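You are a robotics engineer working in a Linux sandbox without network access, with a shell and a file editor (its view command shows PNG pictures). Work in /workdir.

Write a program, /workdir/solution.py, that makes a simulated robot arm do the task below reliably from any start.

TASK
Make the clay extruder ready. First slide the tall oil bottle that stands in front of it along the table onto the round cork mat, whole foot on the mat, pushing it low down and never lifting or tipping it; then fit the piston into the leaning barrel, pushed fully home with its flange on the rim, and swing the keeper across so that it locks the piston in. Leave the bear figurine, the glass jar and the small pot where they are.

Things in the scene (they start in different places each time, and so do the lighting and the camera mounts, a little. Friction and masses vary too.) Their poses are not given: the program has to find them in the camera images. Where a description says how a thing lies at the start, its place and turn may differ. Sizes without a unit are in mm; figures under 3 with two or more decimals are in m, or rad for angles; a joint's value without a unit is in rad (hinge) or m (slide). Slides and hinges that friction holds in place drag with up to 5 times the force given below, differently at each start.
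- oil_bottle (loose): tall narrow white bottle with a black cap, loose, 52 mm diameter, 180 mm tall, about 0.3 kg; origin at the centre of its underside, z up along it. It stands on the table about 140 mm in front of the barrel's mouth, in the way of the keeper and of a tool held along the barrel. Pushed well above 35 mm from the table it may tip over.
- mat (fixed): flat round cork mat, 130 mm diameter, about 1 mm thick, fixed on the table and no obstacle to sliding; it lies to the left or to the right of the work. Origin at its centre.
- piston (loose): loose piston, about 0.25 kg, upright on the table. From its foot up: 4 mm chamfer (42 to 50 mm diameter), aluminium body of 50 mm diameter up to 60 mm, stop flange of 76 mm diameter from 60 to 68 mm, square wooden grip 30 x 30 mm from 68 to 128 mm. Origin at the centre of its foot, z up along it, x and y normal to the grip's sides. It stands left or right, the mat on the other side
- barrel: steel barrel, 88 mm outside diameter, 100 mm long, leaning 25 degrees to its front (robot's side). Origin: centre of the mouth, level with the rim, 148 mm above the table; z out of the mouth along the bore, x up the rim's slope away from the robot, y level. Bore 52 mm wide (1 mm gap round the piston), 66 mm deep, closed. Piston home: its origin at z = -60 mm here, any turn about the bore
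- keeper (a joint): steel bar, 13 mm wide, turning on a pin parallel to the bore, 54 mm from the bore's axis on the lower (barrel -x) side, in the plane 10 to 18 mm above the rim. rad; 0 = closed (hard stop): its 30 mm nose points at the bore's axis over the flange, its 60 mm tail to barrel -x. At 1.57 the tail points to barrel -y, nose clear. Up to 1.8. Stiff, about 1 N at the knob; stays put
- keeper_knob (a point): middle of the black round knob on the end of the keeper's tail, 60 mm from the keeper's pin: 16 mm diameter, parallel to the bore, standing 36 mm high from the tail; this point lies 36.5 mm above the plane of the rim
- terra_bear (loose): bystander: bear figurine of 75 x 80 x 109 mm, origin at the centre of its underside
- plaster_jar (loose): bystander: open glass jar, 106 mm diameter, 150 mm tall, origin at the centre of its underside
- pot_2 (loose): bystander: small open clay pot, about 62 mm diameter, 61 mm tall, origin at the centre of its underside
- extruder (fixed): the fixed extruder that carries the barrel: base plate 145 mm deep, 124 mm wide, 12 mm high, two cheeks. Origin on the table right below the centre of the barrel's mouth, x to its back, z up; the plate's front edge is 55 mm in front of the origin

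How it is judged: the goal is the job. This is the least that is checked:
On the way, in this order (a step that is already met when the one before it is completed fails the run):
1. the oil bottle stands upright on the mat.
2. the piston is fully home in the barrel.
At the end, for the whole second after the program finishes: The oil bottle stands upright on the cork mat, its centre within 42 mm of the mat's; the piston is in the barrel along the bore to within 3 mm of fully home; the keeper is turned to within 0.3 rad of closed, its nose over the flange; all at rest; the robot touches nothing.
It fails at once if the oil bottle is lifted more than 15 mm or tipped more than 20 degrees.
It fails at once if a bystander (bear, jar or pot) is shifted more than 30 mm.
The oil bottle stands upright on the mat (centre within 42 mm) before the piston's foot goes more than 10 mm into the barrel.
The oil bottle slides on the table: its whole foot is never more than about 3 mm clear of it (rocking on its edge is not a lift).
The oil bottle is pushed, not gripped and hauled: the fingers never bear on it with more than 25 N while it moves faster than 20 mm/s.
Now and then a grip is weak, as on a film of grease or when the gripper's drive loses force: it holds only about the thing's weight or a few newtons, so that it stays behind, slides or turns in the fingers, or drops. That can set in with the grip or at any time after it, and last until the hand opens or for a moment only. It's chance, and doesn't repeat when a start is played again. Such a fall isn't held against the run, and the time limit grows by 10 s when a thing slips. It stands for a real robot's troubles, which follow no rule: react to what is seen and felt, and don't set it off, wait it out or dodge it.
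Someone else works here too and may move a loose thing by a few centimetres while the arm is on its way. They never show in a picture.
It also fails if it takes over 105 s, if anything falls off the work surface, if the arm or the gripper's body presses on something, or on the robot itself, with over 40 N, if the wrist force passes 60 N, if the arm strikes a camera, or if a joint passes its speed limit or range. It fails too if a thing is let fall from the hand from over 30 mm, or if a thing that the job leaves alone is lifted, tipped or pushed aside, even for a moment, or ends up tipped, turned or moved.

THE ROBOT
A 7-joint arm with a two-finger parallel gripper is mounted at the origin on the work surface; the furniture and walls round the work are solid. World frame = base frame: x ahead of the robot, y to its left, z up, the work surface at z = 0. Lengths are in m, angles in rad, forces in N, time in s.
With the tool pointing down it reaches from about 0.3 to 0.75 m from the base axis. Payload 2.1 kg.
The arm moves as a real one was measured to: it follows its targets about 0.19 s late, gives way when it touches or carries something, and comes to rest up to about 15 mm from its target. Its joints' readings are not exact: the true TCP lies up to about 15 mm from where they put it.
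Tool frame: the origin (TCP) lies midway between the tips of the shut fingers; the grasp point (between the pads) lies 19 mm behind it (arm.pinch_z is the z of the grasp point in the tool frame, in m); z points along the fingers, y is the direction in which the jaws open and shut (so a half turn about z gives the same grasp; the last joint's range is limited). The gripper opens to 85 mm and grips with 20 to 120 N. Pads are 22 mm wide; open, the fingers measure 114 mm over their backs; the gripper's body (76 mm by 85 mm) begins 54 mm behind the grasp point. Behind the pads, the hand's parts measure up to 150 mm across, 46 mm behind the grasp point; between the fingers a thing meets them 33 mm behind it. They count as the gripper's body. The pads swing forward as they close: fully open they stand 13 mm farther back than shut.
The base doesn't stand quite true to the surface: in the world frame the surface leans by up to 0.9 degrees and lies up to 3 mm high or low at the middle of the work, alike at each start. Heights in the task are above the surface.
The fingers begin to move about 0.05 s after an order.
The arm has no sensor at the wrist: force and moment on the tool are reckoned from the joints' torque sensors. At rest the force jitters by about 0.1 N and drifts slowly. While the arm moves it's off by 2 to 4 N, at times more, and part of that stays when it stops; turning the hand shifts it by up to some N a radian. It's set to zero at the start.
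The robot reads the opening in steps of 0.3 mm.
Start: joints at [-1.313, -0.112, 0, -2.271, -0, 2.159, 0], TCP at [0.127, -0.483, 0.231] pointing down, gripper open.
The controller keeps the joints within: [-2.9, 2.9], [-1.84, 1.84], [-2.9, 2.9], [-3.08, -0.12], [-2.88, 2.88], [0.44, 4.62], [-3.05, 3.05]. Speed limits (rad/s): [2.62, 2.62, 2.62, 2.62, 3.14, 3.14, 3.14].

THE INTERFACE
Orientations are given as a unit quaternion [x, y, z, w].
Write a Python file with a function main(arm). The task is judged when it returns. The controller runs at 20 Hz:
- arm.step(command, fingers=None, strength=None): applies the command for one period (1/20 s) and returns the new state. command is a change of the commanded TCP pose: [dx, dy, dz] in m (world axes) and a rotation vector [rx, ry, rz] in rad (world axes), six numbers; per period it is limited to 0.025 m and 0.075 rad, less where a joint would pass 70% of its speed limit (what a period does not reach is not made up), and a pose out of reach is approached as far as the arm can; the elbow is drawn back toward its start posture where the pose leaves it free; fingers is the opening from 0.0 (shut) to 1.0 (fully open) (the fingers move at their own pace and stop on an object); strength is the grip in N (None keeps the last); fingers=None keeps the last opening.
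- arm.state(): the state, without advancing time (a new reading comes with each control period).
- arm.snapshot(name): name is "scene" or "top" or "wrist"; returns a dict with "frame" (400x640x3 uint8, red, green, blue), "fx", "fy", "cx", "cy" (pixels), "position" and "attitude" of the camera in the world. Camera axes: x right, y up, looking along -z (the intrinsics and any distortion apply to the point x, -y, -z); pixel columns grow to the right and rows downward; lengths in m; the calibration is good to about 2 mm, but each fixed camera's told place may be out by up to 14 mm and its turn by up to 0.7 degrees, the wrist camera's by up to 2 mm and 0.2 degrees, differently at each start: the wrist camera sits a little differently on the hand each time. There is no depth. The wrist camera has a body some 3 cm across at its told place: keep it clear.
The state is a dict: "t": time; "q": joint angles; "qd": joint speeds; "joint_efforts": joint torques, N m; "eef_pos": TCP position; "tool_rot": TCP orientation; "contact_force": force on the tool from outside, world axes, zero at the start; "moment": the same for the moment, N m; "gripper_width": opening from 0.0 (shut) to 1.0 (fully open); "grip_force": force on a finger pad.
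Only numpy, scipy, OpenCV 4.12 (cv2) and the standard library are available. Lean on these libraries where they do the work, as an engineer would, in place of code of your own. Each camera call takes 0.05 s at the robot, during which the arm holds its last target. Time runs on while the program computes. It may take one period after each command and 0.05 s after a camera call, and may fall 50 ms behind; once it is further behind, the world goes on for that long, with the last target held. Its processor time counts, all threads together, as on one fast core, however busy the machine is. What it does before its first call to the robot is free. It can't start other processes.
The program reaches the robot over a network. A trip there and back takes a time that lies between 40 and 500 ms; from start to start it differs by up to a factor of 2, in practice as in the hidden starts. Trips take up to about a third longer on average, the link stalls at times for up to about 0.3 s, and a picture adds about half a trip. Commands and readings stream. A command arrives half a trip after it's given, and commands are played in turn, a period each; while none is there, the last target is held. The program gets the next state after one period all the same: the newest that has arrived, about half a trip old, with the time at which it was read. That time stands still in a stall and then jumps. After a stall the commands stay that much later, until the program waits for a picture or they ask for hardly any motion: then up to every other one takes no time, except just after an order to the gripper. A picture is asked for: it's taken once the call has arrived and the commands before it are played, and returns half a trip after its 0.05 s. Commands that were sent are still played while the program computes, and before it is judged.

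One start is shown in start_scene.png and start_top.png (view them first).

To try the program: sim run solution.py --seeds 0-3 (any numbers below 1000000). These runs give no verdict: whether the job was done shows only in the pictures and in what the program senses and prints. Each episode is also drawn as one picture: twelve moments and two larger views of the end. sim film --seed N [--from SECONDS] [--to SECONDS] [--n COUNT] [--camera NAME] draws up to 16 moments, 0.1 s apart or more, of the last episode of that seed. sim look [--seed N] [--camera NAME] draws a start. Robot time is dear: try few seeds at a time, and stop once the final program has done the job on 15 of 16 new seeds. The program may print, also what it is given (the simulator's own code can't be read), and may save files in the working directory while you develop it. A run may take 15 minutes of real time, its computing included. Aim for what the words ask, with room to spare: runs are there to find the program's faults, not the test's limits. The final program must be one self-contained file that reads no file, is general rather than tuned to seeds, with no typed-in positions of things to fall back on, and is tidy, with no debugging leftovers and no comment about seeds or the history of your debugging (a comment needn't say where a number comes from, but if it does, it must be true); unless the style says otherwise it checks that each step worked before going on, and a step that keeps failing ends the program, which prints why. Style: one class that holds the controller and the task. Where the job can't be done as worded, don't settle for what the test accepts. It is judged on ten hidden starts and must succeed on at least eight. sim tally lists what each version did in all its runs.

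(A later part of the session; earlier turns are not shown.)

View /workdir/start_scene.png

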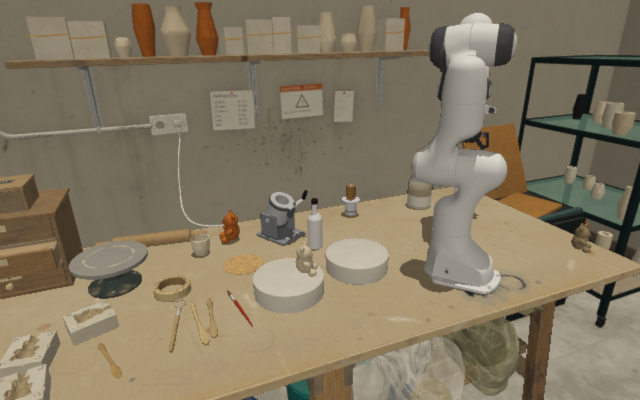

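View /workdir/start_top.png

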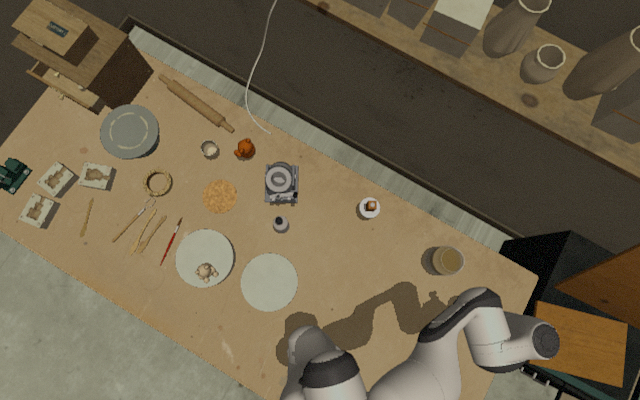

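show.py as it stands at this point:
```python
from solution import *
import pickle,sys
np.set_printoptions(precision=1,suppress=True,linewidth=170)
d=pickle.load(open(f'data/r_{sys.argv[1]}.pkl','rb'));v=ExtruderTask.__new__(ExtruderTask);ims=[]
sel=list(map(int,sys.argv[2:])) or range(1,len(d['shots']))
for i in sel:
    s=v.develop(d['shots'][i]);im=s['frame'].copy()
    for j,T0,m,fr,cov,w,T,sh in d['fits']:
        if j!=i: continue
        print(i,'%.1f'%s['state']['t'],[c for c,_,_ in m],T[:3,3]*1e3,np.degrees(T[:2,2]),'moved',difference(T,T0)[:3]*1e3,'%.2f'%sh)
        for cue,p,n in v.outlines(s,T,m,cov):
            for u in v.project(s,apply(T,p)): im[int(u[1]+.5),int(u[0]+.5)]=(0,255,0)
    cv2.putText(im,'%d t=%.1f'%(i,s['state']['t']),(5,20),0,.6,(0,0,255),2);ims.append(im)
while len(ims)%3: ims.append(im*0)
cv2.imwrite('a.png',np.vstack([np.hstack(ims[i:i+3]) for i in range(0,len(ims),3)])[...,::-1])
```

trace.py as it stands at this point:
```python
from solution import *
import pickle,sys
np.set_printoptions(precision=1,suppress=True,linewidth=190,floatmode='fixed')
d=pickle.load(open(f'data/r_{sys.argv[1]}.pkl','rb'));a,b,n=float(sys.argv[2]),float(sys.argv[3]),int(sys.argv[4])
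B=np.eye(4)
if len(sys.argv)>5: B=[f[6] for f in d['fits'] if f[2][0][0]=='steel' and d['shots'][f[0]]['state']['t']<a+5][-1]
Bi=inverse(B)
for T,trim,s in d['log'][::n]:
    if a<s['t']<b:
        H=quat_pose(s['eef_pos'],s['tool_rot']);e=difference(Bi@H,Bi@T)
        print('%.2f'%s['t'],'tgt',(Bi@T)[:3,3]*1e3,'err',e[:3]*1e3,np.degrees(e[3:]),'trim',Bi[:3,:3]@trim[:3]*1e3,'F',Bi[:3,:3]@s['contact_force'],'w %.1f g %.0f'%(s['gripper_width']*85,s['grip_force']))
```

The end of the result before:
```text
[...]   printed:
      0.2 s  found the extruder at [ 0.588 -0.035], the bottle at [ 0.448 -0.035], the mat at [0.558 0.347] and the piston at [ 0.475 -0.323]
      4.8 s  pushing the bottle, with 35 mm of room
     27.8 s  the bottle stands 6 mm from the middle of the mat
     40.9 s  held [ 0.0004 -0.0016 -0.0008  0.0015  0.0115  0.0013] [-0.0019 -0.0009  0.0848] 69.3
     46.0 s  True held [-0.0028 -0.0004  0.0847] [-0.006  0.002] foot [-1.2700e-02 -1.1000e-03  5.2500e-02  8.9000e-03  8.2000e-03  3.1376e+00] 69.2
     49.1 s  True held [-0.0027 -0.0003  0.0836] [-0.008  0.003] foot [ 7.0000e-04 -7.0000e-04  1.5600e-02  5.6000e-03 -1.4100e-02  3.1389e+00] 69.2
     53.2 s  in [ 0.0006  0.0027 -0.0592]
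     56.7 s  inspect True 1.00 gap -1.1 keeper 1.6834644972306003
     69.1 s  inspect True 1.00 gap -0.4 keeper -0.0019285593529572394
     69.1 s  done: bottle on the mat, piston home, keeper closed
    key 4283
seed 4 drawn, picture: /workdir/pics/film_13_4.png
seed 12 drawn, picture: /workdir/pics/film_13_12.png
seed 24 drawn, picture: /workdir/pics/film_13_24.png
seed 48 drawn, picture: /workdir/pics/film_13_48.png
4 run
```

```bash
cd /workdir; python3 show.py 3638
```

View /workdir/a.png

View /workdir/pics/film_13_24.png

```text
1 6.3 ['steel', 'grey'] [566.2 121.9 160. ] [-25.7  -1.2] moved [-9.   8.6 12. ] 0.99
1 6.3 ['grey'] [429.3 121.3   9.8] [-1.4 -0.3] moved [1.9 4.1 9.8] 1.00
2 10.2 ['grey'] [426.6 122.2   9.3] [-1.2 -1.5] moved [-0.7  0.8 -0.6] 1.00
3 12.2 ['grey'] [424.9 122.3   8.8] [-1.1 -0.7] moved [-0.6 -0.3 -0.4] 0.91
4 16.1 ['grey'] [439.9 -15.9   8.4] [-0.9 -0.7] moved [-0.3  1.1 -0.5] 0.86
5 20.7 ['grey'] [ 462.8 -155.     8.6] [-0.8 -0.3] moved [-0.8  0.9  0.2] 0.85
5 20.7 ['warm'] [ 477.1 -231.8    5.7] [0. 0.] moved [-0.8 -5.  -2.9] 1.00
6 25.4 ['grey'] [ 482.9 -230.1    9.4] [-0.9  0. ] moved [-0.4  1.1  0.9] 0.99
6 25.4 ['warm'] [ 476.2 -234.6    7.3] [0. 0.] moved [-0.4  0.  -2.1] 0.96
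7 30.6 ['grey', 'grey', 'warm'] [491.4 224.1   8.7] [-1.9 -1.4] moved [4.1 2.2 8.7] 0.13
```

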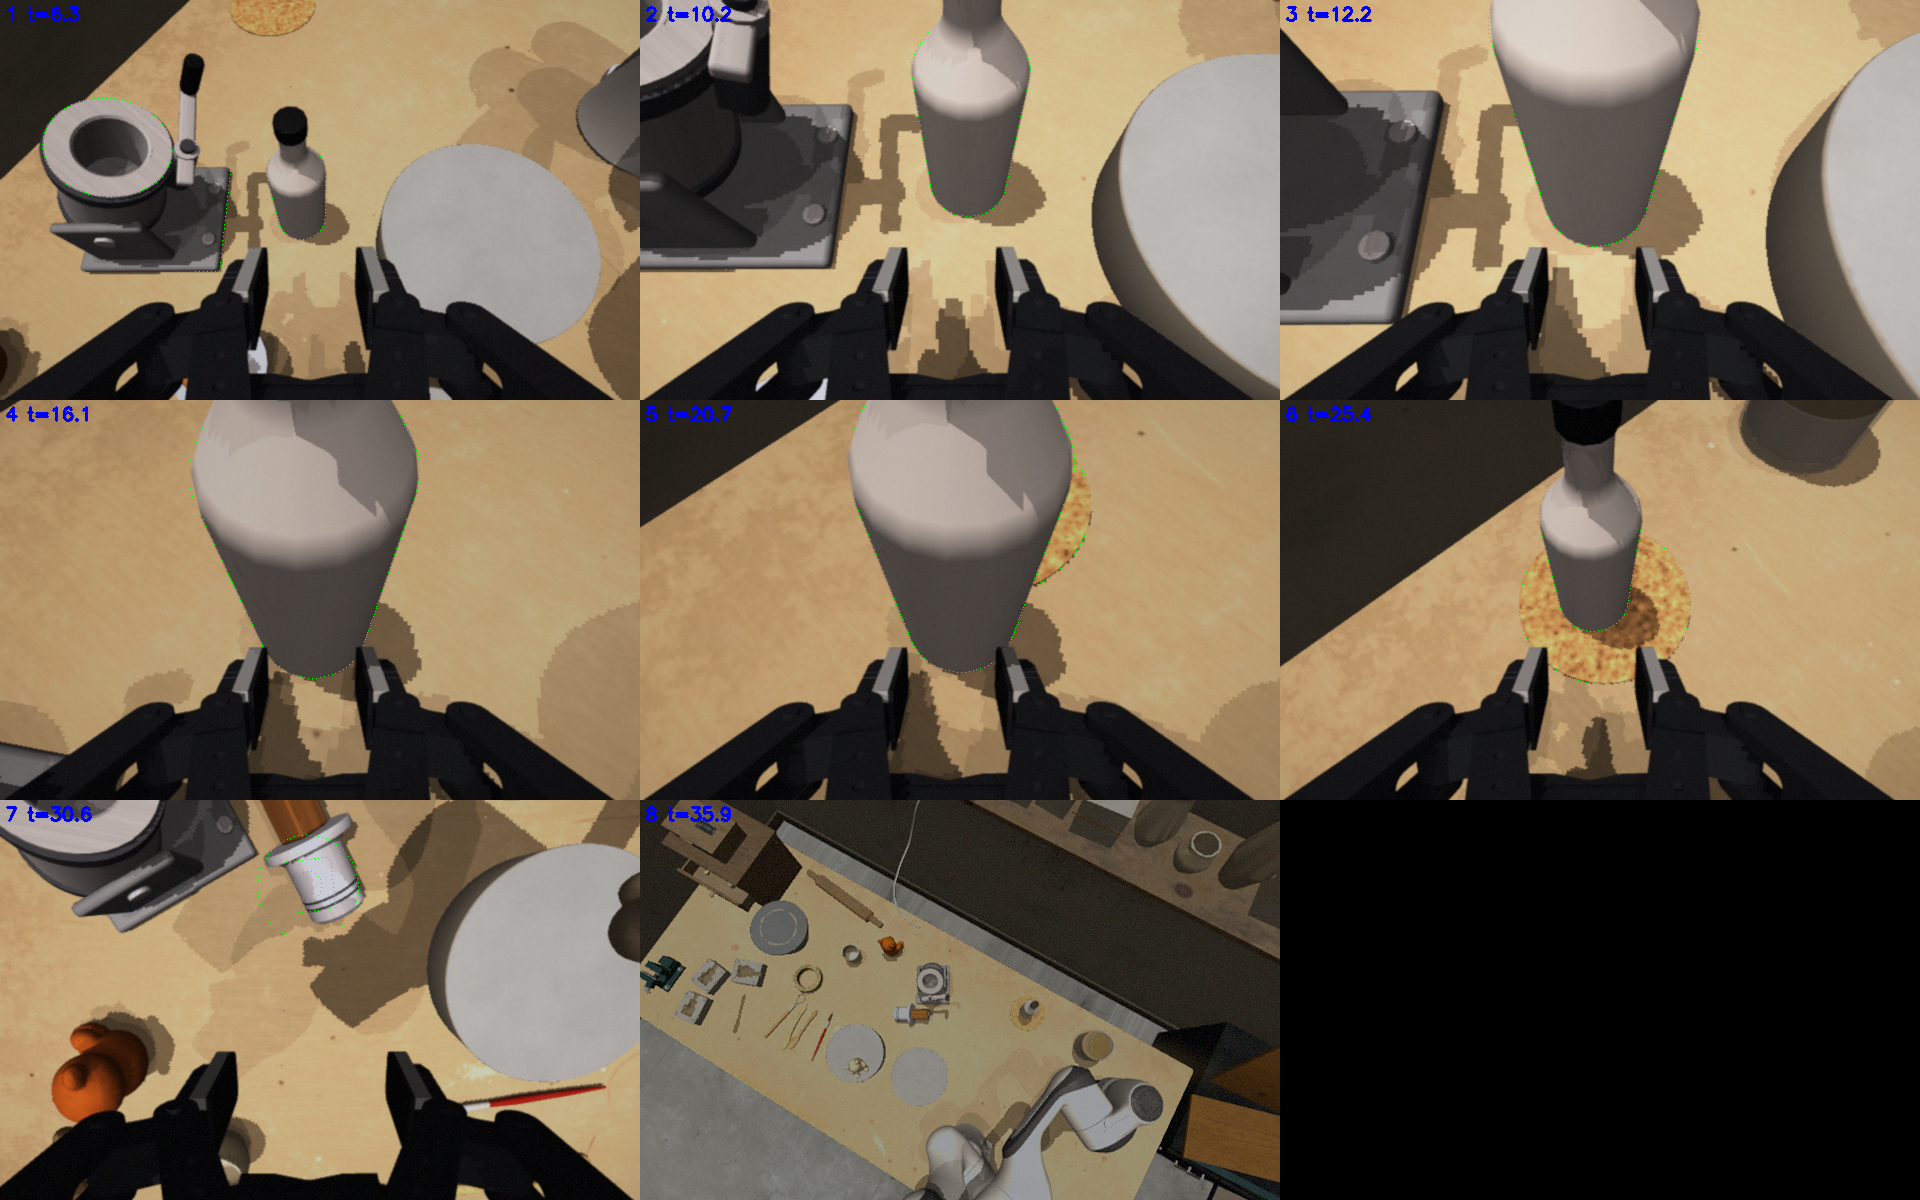

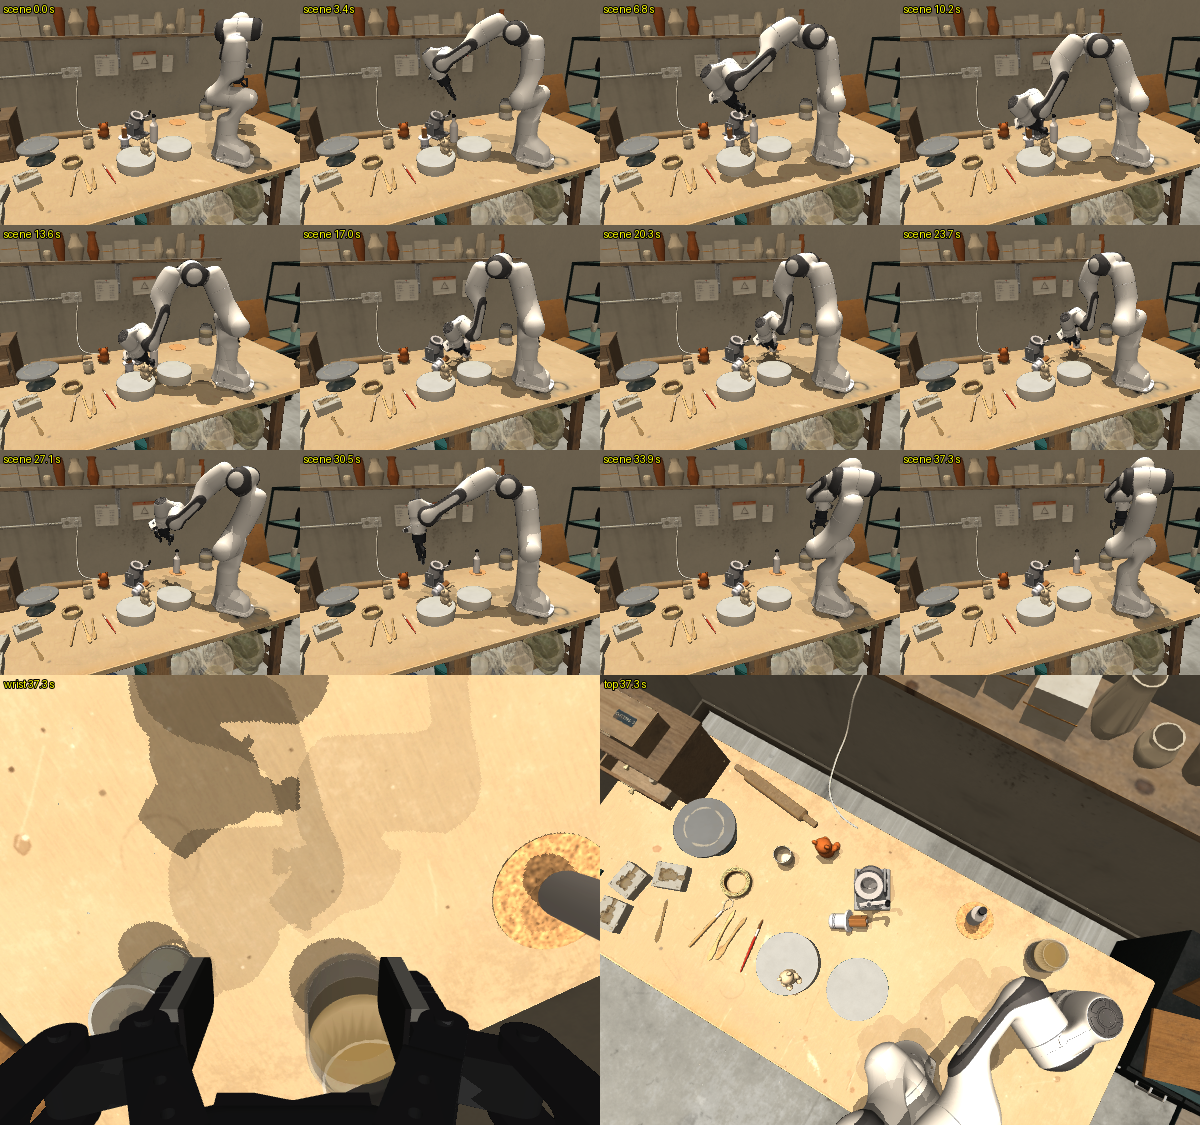

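```bash
cd /workdir; python3 trace.py 8502 41 50 4 b; echo; python3 trace.py 8502 53.5 61 4 b;echo;  python3 trace.py 5411 63 67 4 b; python3 show.py 8502
```

View /workdir/a.png

```text
41.23 tgt [ -4.1  -1.7 136.7] err [-1.0  0.3  3.7] [ 0.3 -0.4 -0.3] trim [5.8 1.4 9.4] F [ 3.6  2.9 -4.2] w 29.1 g 69
41.43 tgt [ -3.5  -1.6 133.3] err [-1.5  0.2  7.1] [ 0.3 -0.4 -0.3] trim [6.1 1.3 8.3] F [ 3.7  2.9 -4.4] w 29.1 g 69
41.64 tgt [ -2.3  -1.5 126.3] err [-2.7  0.0 14.0] [ 0.3 -0.3 -0.3] trim [6.4 1.2 7.2] F [ 4.2  2.5 -4.5] w 29.1 g 69
41.82 tgt [ -1.1  -1.4 118.5] err [-4.0 -0.2 20.8] [ 0.2 -0.3 -0.2] trim [6.7 1.1 6.2] F [ 5.3  3.5 -5.6] w 29.1 g 69
42.02 tgt [  0.2  -1.2 110.8] err [-5.5 -0.2 22.4] [ 0.2 -0.2  0.2] trim [7.1 1.1 5.8] F [ 2.9  3.8 -1.3] w 29.1 g 69
42.25 tgt [  1.4  -1.1 103.7] err [-7.8  0.2 19.4] [0.3 0.0 0.7] trim [7.9 0.9 5.8] F [ 6.0  5.5 -1.6] w 29.1 g 69
42.44 tgt [  1.9  -1.0 100.4] err [-9.5  0.6 14.5] [0.3 0.2 1.0] trim [9.6 0.7 6.2] F [ 4.6  3.6 -3.6] w 29.1 g 69
42.63 tgt [  2.0  -1.0 100.1] err [-8.6  1.2  8.1] [0.3 0.2 1.0] trim [11.4  0.3  6.8] F [ 5.3  2.2 -3.2] w 29.1 g 69
42.83 tgt [  2.0  -1.0 100.1] err [-6.2  1.2  3.9] [0.2 0.3 0.8] trim [13.1 -0.2  7.2] F [ 5.8  4.5 -3.7] w 29.1 g 69
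43.04 tgt [  2.0  -1.0 100.1] err [-3.3  0.9  3.2] [0.2 0.2 0.5] trim [14.5 -0.6  6.8] F [ 5.2  5.2 -4.7] w 29.1 g 69
43.23 tgt [  2.0  -1.0 100.1] err [-0.9  0.5  3.7] [ 0.1 -0.0  0.3] trim [15.2 -0.9  5.8] F [ 2.7  4.8 -5.7] w 29.1 g 69
43.44 tgt [  2.0  -1.0 100.1] err [ 0.6 -0.0  3.8] [ 0.1 -0.1  0.0] trim [15.3 -1.0  4.6] F [ 2.5  4.7 -4.3] w 29.1 g 69
43.64 tgt [  2.0  -1.0 100.1] err [ 1.2 -0.5  2.9] [-0.0 -0.1 -0.1] trim [15.1 -0.9  3.4] F [ 3.8  5.4 -3.2] w 29.1 g 69
44.31 tgt [ 1.8 -1.2 99.0] err [ 1.1 -1.2  1.2] [-0.2  0.1 -0.3] trim [14.8 -0.5  3.4] F [ 4.3  5.7 -5.1] w 29.1 g 69
44.52 tgt [ 1.4 -1.5 96.2] err [ 1.6 -0.9  4.0] [-0.2 -0.1 -0.3] trim [14.5 -0.0  3.3] F [ 4.3  5.9 -4.9] w 29.1 g 69
44.69 tgt [ 1.0 -1.9 93.3] err [ 2.0 -0.6  6.3] [-0.2 -0.2 -0.3] trim [14.1  0.4  3.3] F [ 4.6  5.8 -4.4] w 29.1 g 69
44.89 tgt [ 0.8 -2.0 92.2] err [ 1.8 -0.9  5.3] [-0.2 -0.2 -0.3] trim [13.7  0.9  3.3] F [ 4.0  4.8 -3.1] w 29.1 g 69
45.11 tgt [ 0.8 -2.0 92.2] err [ 0.9 -1.3  1.8] [-0.2 -0.1 -0.2] trim [13.5  1.4  3.2] F [ 3.9  4.9 -4.5] w 29.1 g 69
45.31 tgt [ 0.8 -2.0 92.1] err [ 0.4 -1.4  0.1] [-0.1 -0.0 -0.2] trim [13.3  1.8  3.2] F [ 2.7  2.8 -3.7] w 29.1 g 69
45.51 tgt [ 0.8 -2.0 89.9] err [ 0.5 -1.4  2.0] [-0.1 -0.1 -0.2] trim [13.1  2.3  3.3] F [ 3.6  2.8 -3.3] w 29.1 g 69
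45.72 tgt [ 0.8 -2.0 85.4] err [ 0.6 -1.1  6.6] [-0.1 -0.1 -0.2] trim [13.0  2.7  3.3] F [ 3.6  3.3 -3.1] w 29.1 g 69
45.91 tgt [ 0.8 -2.0 80.4] err [ 0.5 -0.7 10.4] [-0.1 -0.1 -0.0] trim [12.8  3.0  3.4] F [ 3.4  2.5 -2.0] w 29.1 g 69
46.11 tgt [ 0.8 -2.0 75.5] err [-0.2 -0.5 11.6] [-0.0 -0.1  0.2] trim [12.7  3.2  3.3] F [ 1.1  3.6 -4.6] w 29.1 g 69
46.31 tgt [ 0.8 -2.0 72.7] err [-1.1 -0.1  9.5] [ 0.0 -0.1  0.3] trim [12.9  3.3  3.2] F [ 4.2  4.7 -0.7] w 29.1 g 69
46.51 tgt [ 0.8 -2.0 71.5] err [0.3 2.4 7.6] [ 0.2 -0.3  0.4] trim [13.0  3.3  3.1] F [2.0 4.1 1.5] w 29.1 g 70
46.69 tgt [ 0.8 -2.0 67.1] err [-0.2  2.7  9.3] [ 0.2 -0.2  0.3] trim [13.0  3.3  3.1] F [ 4.8  5.2 -2.7] w 29.1 g 69
46.91 tgt [ 0.8 -2.0 59.6] err [-0.0  2.7 13.0] [ 0.2 -0.1  0.3] trim [13.0  3.3  3.1] F [ 4.1  6.4 -1.5] w 29.1 g 69
47.11 tgt [ 0.8 -2.0 51.8] err [-0.1  2.7 17.4] [ 0.2 -0.1  0.3] trim [13.0  3.3  3.1] F [ 4.1  3.5 -3.0] w 29.1 g 69
47.30 tgt [ 0.8 -2.0 44.0] err [-0.4  2.9 19.4] [ 0.2 -0.1  0.3] trim [13.0  3.3  3.1] F [ 4.1  3.1 -3.3] w 29.1 g 69
47.51 tgt [ 0.8 -2.0 36.3] err [-0.6  3.0 19.1] [ 0.2 -0.1  0.3] trim [13.0  3.3  3.1] F [ 3.7  2.7 -1.4] w 29.1 g 69
47.68 tgt [ 0.8 -2.0 28.5] err [-0.7  3.1 19.9] [ 0.2 -0.1  0.3] trim [13.0  3.3  3.1] F [ 3.2  5.1 -3.8] w 29.1 g 69
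47.89 tgt [ 0.8 -2.0 20.7] err [-0.8  3.2 19.7] [ 0.2 -0.1  0.3] trim [13.0  3.3  3.1] F [ 4.0  6.4 -2.5] w 29.1 g 69
48.10 tgt [ 0.8 -2.0 12.9] err [-0.8  3.2 19.5] [ 0.2 -0.1  0.3] trim [13.0  3.3  3.1] F [ 3.7  5.5 -4.5] w 29.1 g 69
48.31 tgt [ 0.8 -2.0  5.9] err [-1.0  3.3 18.5] [ 0.2 -0.1  0.3] trim [13.0  3.3  3.1] F [ 3.0  6.0 -0.4] w 29.1 g 70
48.50 tgt [ 0.8 -2.0  2.5] err [-0.3  3.4 21.6] [ 0.0 -0.3  0.2] trim [13.0  3.3  3.1] F [-1.5  4.9 15.5] w 29.1 g 72
48.71 tgt [ 0.8 -2.0  2.2] err [-0.4  3.4 21.8] [-0.2 -0.4  0.2] trim [13.0  3.3  3.1] F [-0.6  6.5 14.0] w 29.1 g 71
48.89 tgt [ 0.8 -2.0  2.2] err [-0.5  3.4 21.7] [-0.3 -0.5  0.2] trim [13.0  3.3  3.1] F [-0.9  5.6 17.0] w 29.1 g 72
49.10 tgt [ 0.8 -1.9  3.1] err [-0.5  3.3 20.8] [-0.3 -0.4  0.2] trim [13.0  3.3  3.1] F [-1.2  5.6 18.2] w 29.1 g 72
49.30 tgt [ 0.6 -0.3 13.1] err [-0.2  1.7 10.9] [-0.2 -0.2  0.1] trim [13.0  3.3  3.1] F [-1.1  5.6 18.8] w 29.1 g 72
49.52 tgt [ 0.3  1.2 23.1] err [0.0 0.2 1.0] [-0.0 -0.0  0.0] trim [13.0  3.3  3.1] F [-0.4  5.3 16.4] w 29.1 g 72
49.70 tgt [ 0.3  1.4 24.0] err [0.2 0.3 0.2] [-0.0 -0.0  0.0] trim [13.0  3.3  3.1] F [-0.3  4.6 11.2] w 29.1 g 71
49.91 tgt [ 0.3  1.4 24.0] err [0.6 0.8 0.5] [ 0.0 -0.1  0.1] trim [13.0  3.3  3.1] F [ 5.9  6.3 -1.9] w 35.1 g 0

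53.58 tgt [-54.1 -60.0  85.0] err [29.6 37.5  8.5] [-1.2  1.6  0.2] trim [-2.7  0.6  7.5] F [ 5.8  4.2 -0.7] w 39.9 g 0
53.78 tgt [-54.1 -60.0  85.0] err [ 9.6 12.2  2.3] [-0.8  1.7  0.0] trim [-2.1  0.7  8.3] F [ 5.6  4.6 -1.1] w 39.9 g 0
53.98 tgt [-54.1 -60.0  85.0] err [-2.1  0.3  0.6] [-0.5  1.4 -0.0] trim [-1.9  0.5  8.5] F [ 4.0  3.3 -1.8] w 39.9 g 0
54.19 tgt [-54.1 -60.0  85.0] err [-3.1  0.2  2.6] [-0.2  1.0  0.0] trim [-1.0  0.4  8.1] F [ 3.8  5.2 -2.0] w 39.9 g 0
54.38 tgt [-54.1 -60.0  85.0] err [-2.5  0.5  3.6] [0.0 0.7 0.0] trim [-0.1  0.3  7.1] F [ 4.2  4.0 -2.2] w 39.9 g 0
54.58 tgt [-54.1 -60.0  80.8] err [-2.0  0.6  7.8] [0.2 0.5 0.0] trim [0.7 0.2 5.9] F [ 4.8  4.3 -2.2] w 39.9 g 0
54.78 tgt [-54.1 -60.0  69.9] err [-1.2  0.0 18.7] [0.3 0.1 0.0] trim [1.2 0.0 4.8] F [ 4.6  5.4 -0.8] w 39.9 g 0
54.98 tgt [-54.1 -60.0  56.5] err [-0.9 -0.1 31.6] [ 0.3 -0.3  0.0] trim [1.6 0.1 3.6] F [3.9 6.2 0.5] w 39.9 g 0
55.18 tgt [-54.1 -60.0  43.1] err [-1.4 -0.2 38.1] [ 0.3 -0.6  0.0] trim [1.9 0.1 2.8] F [ 5.3  5.3 -0.5] w 39.9 g 0
55.39 tgt [-54.1 -60.0  32.2] err [-5.0 -0.2 34.5] [ 0.3 -0.6  0.1] trim [2.6 0.2 2.6] F [ 4.2  4.1 -1.7] w 39.9 g 0
55.55 tgt [-54.1 -60.0  28.0] err [-7.7 -0.3 27.1] [ 0.3 -0.4  0.2] trim [4.2 0.2 2.9] F [ 5.6  4.3 -1.3] w 39.9 g 0
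55.78 tgt [-54.1 -60.0  28.0] err [-7.3 -0.6 12.8] [ 0.3 -0.1  0.2] trim [5.9 0.2 3.3] F [ 5.5  4.7 -0.5] w 39.9 g 0
55.98 tgt [-54.1 -60.0  28.0] err [-5.2 -0.7  5.8] [0.2 0.2 0.2] trim [7.5 0.3 3.5] F [ 4.9  4.2 -0.6] w 39.9 g 0
56.18 tgt [-54.1 -60.0  28.0] err [-1.9 -0.5  4.7] [0.2 0.0 0.3] trim [8.5 0.4 2.7] F [ 5.5  4.1 -2.1] w 39.9 g 0
56.30 tgt [-54.1 -60.0  28.0] err [-0.3 -0.5  5.1] [ 0.2 -0.1  0.4] trim [8.8 0.6 1.2] F [ 5.4  4.1 -1.4] w 39.9 g 0
56.58 tgt [-55.5 -60.0  28.0] err [ 3.1 -0.4  5.2] [ 0.1 -0.2  1.8] trim [8.8 0.7 0.1] F [ 5.4  3.7 -2.5] w 39.9 g 0
56.77 tgt [-60.7 -59.6  28.0] err [ 8.4 -0.8  4.4] [ 0.0 -0.2  6.8] trim [ 8.5  0.8 -1.1] F [ 5.8  2.5 -2.9] w 39.9 g 0
56.98 tgt [-68.3 -58.3  28.0] err [15.9 -2.1  3.4] [-0.1 -0.1 13.9] trim [ 8.0  1.0 -2.3] F [ 5.8  3.7 -3.1] w 20.1 g 0
57.18 tgt [-75.6 -56.0  28.0] err [21.7 -4.5  1.9] [-0.2  0.1 18.8] trim [ 7.5  1.1 -3.2] F [ 5.7  3.1 -0.0] w 20.1 g 0
57.38 tgt [-82.5 -52.8  28.0] err [26.8 -7.2  0.0] [-0.3  0.3 20.6] trim [ 6.3  1.3 -3.6] F [ 7.1  3.2 -1.9] w 20.1 g 0
57.56 tgt [-89.0 -48.7  28.0] err [ 33.1 -10.0  -0.1] [-0.4 -0.3 21.8] trim [ 4.6  1.5 -4.0] F [ 9.3  2.2 -2.9] w 20.1 g 2
57.78 tgt [-94.9 -43.9  28.0] err [ 37.0 -13.5  -0.6] [-0.5 -0.9 20.9] trim [ 2.8  2.2 -4.5] F [11.0  1.1  3.2] w 20.1 g 2
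57.98 tgt [-100.2  -38.3   28.0] err [ 36.8 -17.9  -1.7] [-0.6 -1.2 20.9] trim [ 0.9  3.2 -4.9] F [10.2  1.2  1.4] w 20.1 g 2
58.16 tgt [-104.7  -32.1   28.0] err [ 33.9 -22.4  -2.5] [-0.6 -1.0 21.9] trim [-1.0  4.3 -5.4] F [ 7.5 -1.5  3.2] w 20.1 g 2
58.37 tgt [-108.4  -25.4   28.0] err [ 27.8 -25.7  -3.2] [-0.7 -0.6 21.7] trim [-2.9  5.4 -5.8] F [ 6.3 -2.5  3.2] w 20.1 g 3
58.59 tgt [-111.2  -18.2   28.0] err [ 20.0 -26.7  -4.2] [-0.6  0.0 21.0] trim [-4.5  6.4 -5.9] F [ 6.8 -3.2  3.0] w 20.1 g 2
58.79 tgt [-113.0  -10.8   28.0] err [ 13.2 -26.7  -5.3] [-0.4  0.5 21.3] trim [-5.8  7.5 -5.1] F [ 7.7 -3.2  4.2] w 20.1 g 2
58.96 tgt [-113.9   -3.2   28.0] err [  8.0 -27.2  -6.0] [-0.3  0.9 22.9] trim [-6.6  8.6 -3.5] F [ 5.4 -3.7  3.8] w 20.1 g 2
59.18 tgt [-113.9    3.0   28.0] err [  1.9 -23.3  -6.4] [-0.1  1.1 21.2] trim [-7.0  9.6 -1.8] F [ 4.6 -2.4  3.5] w 20.1 g 2
59.38 tgt [-113.8    5.4   28.0] err [ -1.8 -16.6  -6.3] [ 0.2  1.1 16.7] trim [-6.9 10.1 -0.5] F [ 5.9 -3.9 -0.6] w 20.1 g 2
59.58 tgt [-113.8    5.4   28.0] err [-4.0 -6.1 -6.1] [0.5 1.1 9.2] trim [-6.9 10.1 -0.5] F [ 4.7 -4.3 -3.2] w 20.1 g 2
59.78 tgt [-113.8    5.4   28.0] err [-4.7  0.8 -5.7] [0.8 1.0 4.0] trim [-6.9 10.1 -0.5] F [ 5.4 -4.6 -4.1] w 20.1 g 2
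59.98 tgt [-113.8    5.4   28.0] err [-5.2  2.4 -5.0] [0.7 1.0 1.9] trim [-6.9 10.1 -0.5] F [ 4.5 -3.1 -3.5] w 20.1 g 1
60.15 tgt [-115.1    6.0   26.8] err [-4.0  1.8 -3.5] [0.5 0.7 1.1] trim [-6.9 10.1 -0.5] F [ 5.0 -2.2 -3.1] w 20.1 g 1
60.38 tgt [-117.8    7.2   24.4] err [-1.3  0.6 -1.1] [0.2 0.2 0.0] trim [-6.9 10.1 -0.5] F [ 4.7 -2.6 -2.5] w 20.1 g 1
60.58 tgt [-119.1    7.8   23.2] err [0.0 0.0 0.1] [-0.0 -0.0 -0.5] trim [-6.9 10.1 -0.5] F [ 4.5 -2.5 -1.9] w 20.1 g 1
60.75 tgt [-119.1    7.8   23.2] err [-0.1  0.0  0.1] [-0.0 -0.0 -0.5] trim [-6.9 10.1 -0.5] F [ 5.0 -2.5 -1.2] w 20.1 g 1
60.98 tgt [-119.1    7.8   23.2] err [-1.9  1.6 -0.2] [0.1 0.1 0.0] trim [-6.9 10.1 -0.5] F [ 3.8 -1.6 -0.7] w 29.6 g 0

63.02 tgt [-69.7 -57.9  28.0] err [17.2 -1.4  2.8] [-0.1  0.1 14.3] trim [ 7.5  5.0 -1.5] F [-1.5  0.9  0.8] w 20.1 g 0
63.23 tgt [-76.9 -55.4  28.0] err [23.2 -3.2  1.6] [-0.3 -0.1 16.7] trim [ 6.4  4.7 -2.2] F [ 2.3 -0.4  1.6] w 20.1 g 1
63.42 tgt [-83.9 -52.0  28.0] err [29.2 -5.5  1.3] [-0.4 -0.6 17.2] trim [ 4.7  4.4 -2.8] F [ 3.1 -2.1  4.1] w 20.1 g 1
63.62 tgt [-90.3 -47.8  28.0] err [30.4 -8.8 -0.0] [-0.5 -0.8 17.4] trim [ 3.0  4.4 -3.4] F [ 4.2 -1.2  2.9] w 20.1 g 1
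63.83 tgt [-96.1 -42.7  28.0] err [ 27.6 -12.1  -2.1] [-0.6 -0.6 17.5] trim [ 1.2  4.7 -3.9] F [ 4.2 -1.3  3.7] w 20.1 g 1
64.02 tgt [-101.2  -37.0   28.0] err [ 23.9 -14.9  -3.7] [-0.6 -0.3 18.0] trim [-0.4  5.4 -4.0] F [ 1.7 -4.0  3.6] w 20.1 g 1
64.23 tgt [-105.6  -30.6   28.0] err [ 18.9 -16.4  -4.8] [-0.5  0.1 17.7] trim [-1.6  6.2 -3.4] F [ 1.4 -3.2  0.9] w 20.1 g 1
64.42 tgt [-109.1  -23.8   28.0] err [ 14.8 -17.9  -5.3] [-0.4  0.3 18.2] trim [-2.6  6.9 -2.3] F [ 1.6 -2.9  2.4] w 20.1 g 1
64.62 tgt [-111.7  -16.5   28.0] err [ 10.9 -19.0  -5.2] [-0.2  0.4 18.7] trim [-3.4  7.5 -0.8] F [ 0.2 -3.1  2.9] w 20.1 g 1
64.83 tgt [-113.3   -9.0   28.0] err [  6.7 -19.0  -4.6] [ 0.1  0.4 18.5] trim [-3.9  7.9  0.7] F [ 2.0 -2.0 -0.0] w 20.1 g 1
65.03 tgt [-114.0   -1.3   28.0] err [  3.1 -19.2  -3.8] [ 0.3  0.3 18.5] trim [-4.0  8.1  2.1] F [-0.1 -4.7 -1.3] w 20.1 g 1
65.22 tgt [-113.9    4.0   28.0] err [ -0.5 -16.7  -2.4] [ 0.7  0.2 16.2] trim [-3.8  8.2  3.2] F [ 1.1 -1.9 -1.3] w 20.1 g 1
65.42 tgt [-113.8    5.4   28.0] err [ -4.0 -10.0  -0.7] [ 1.0  0.1 10.2] trim [-3.2  8.2  3.7] F [ 1.7 -5.5 -0.4] w 20.1 g 1
65.62 tgt [-113.8    5.4   28.0] err [-6.2 -3.8  0.8] [1.2 0.2 4.3] trim [-3.2  8.2  3.7] F [ 1.4 -1.8 -1.4] w 20.1 g 1
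65.82 tgt [-113.8    5.4   28.0] err [-6.7 -1.5  1.5] [1.0 0.2 1.7] trim [-3.2  8.2  3.7] F [-0.2 -2.4  0.2] w 20.1 g 1
66.02 tgt [-113.8    5.4   28.0] err [-6.7 -1.2  1.6] [1.0 0.2 1.1] trim [-3.2  8.2  3.7] F [ 0.4 -3.5  1.3] w 20.1 g 1
66.21 tgt [-116.3    4.9   28.6] err [-4.2 -0.8  1.0] [0.6 0.1 0.6] trim [-3.2  8.2  3.7] F [ 0.2 -3.5  1.0] w 20.1 g 1
66.42 tgt [-119.6    4.3   29.4] err [-0.8 -0.1  0.2] [0.1 0.0 0.1] trim [-3.2  8.2  3.7] F [ 0.4 -3.7  0.7] w 20.1 g 1
66.63 tgt [-120.4    4.2   29.6] err [-0.1  0.3  0.1] [-0.0 -0.0 -0.0] trim [-3.2  8.2  3.7] F [ 0.0 -3.2  0.4] w 20.1 g 1
66.83 tgt [-120.4    4.2   29.6] err [-0.3  0.5  0.1] [ 0.0 -0.0  0.2] trim [-3.2  8.2  3.7] F [-0.9 -1.3  2.3] w 23.6 g 0
1 5.0 ['steel', 'grey'] [596.3 -15.1 153.9] [-25.4   5.5] moved [-6.1 -1.7  5.9] 0.98
1 5.0 ['grey'] [461.6   2.1   1.9] [-1.4  1.6] moved [ 1.9 -0.3  1.9] 1.00
2 7.8 ['grey'] [459.4   6.7   4.6] [-1.4  1.7] moved [-1.3 -2.8  2.7] 0.99
3 10.3 ['grey'] [460.5   9.2   4.2] [-1.6  1.2] moved [ 0.6  0.5 -0.4] 0.99
4 14.7 ['grey'] [507.  141.5   8.2] [-2.   0.9] moved [-0.5 -0.2  4. ] 0.82
5 18.1 ['grey'] [545.3 280.9  11.4] [-2.2  0.8] moved [-0.4 -0.3  3.1] 0.85
5 18.1 ['warm'] [558.7 368.7   6.7] [0. 0.] moved [-0.2  4.1 -4.7] 1.00
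6 23.0 ['grey'] [562.  370.5  12. ] [-2.3  1. ] moved [-0.3 -1.   0.6] 1.00
6 23.0 ['warm'] [562.9 368.6  10.4] [0. 0.] moved [ 0.8  0.9 -1.6] 1.00
7 29.4 ['grey', 'grey', 'warm'] [ 486.  -198.     4.5] [-1.7  0.8] moved [ 0.1 -0.4  4.5] 1.00
8 31.6 ['grey', 'grey', 'warm'] [ 485.2 -196.1    4.8] [-1.7  0.8] moved [-0.4 -0.2  0.3] 1.00
9 36.6 ['grey', 'grey', 'warm'] [ 485.3 -192.2   29. ] [-2.2  0.2] moved [ 0.8  1.8 -0.3] 0.94
10 41.1 ['grey', 'grey', 'warm'] [569.4  -7.6 206.2] [-25.9   4.3] moved [-0.6  1.6  0.4] 0.78
10 41.1 ['steel', 'grey'] [600.2 -12.2 161.2] [-25.9   4.4] moved [-4.1  2.   7.3] 0.99
11 44.0 ['grey', 'grey', 'warm'] [594.8 -11.4 175.5] [-26.    4.5] moved [ 0.3 -0.7  1.1] 0.78
11 44.0 ['steel', 'grey'] [600.1 -11.7 159.9] [-25.9   4.3] moved [-0.2  0.4 -1.4] 0.93
12 52.7 ['steel', 'grey'] [600.3 -11.4 159.3] [-25.7   4.5] moved [ 0.3  0.3 -0.5] 0.91
12 52.7 ['grey', 'warm'] [627.3 -15.5 103.8] [-25.7   4.5] moved [ 0.   0.6 -2.2] 1.00
12 52.7 ['dark'] [559.9  -4.8 120.7] [-25.7   4.5] moved [  7.1  -0.6 -14. ] 1.00
13 64.0 ['steel', 'grey'] [603.1  -7.4 158.2] [-25.6   4.5] moved [ 1.4  0.4 -1.2] 0.91
13 64.0 ['grey', 'warm'] [629.6 -12.  105.1] [-25.6   4.5] moved [-0.2  0.   0.4] 1.00
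13 64.0 ['dark'] [559.3  -0.7 126.1] [-25.6   4.5] moved [ 3.8 -0.7 -7.6] 1.00
```

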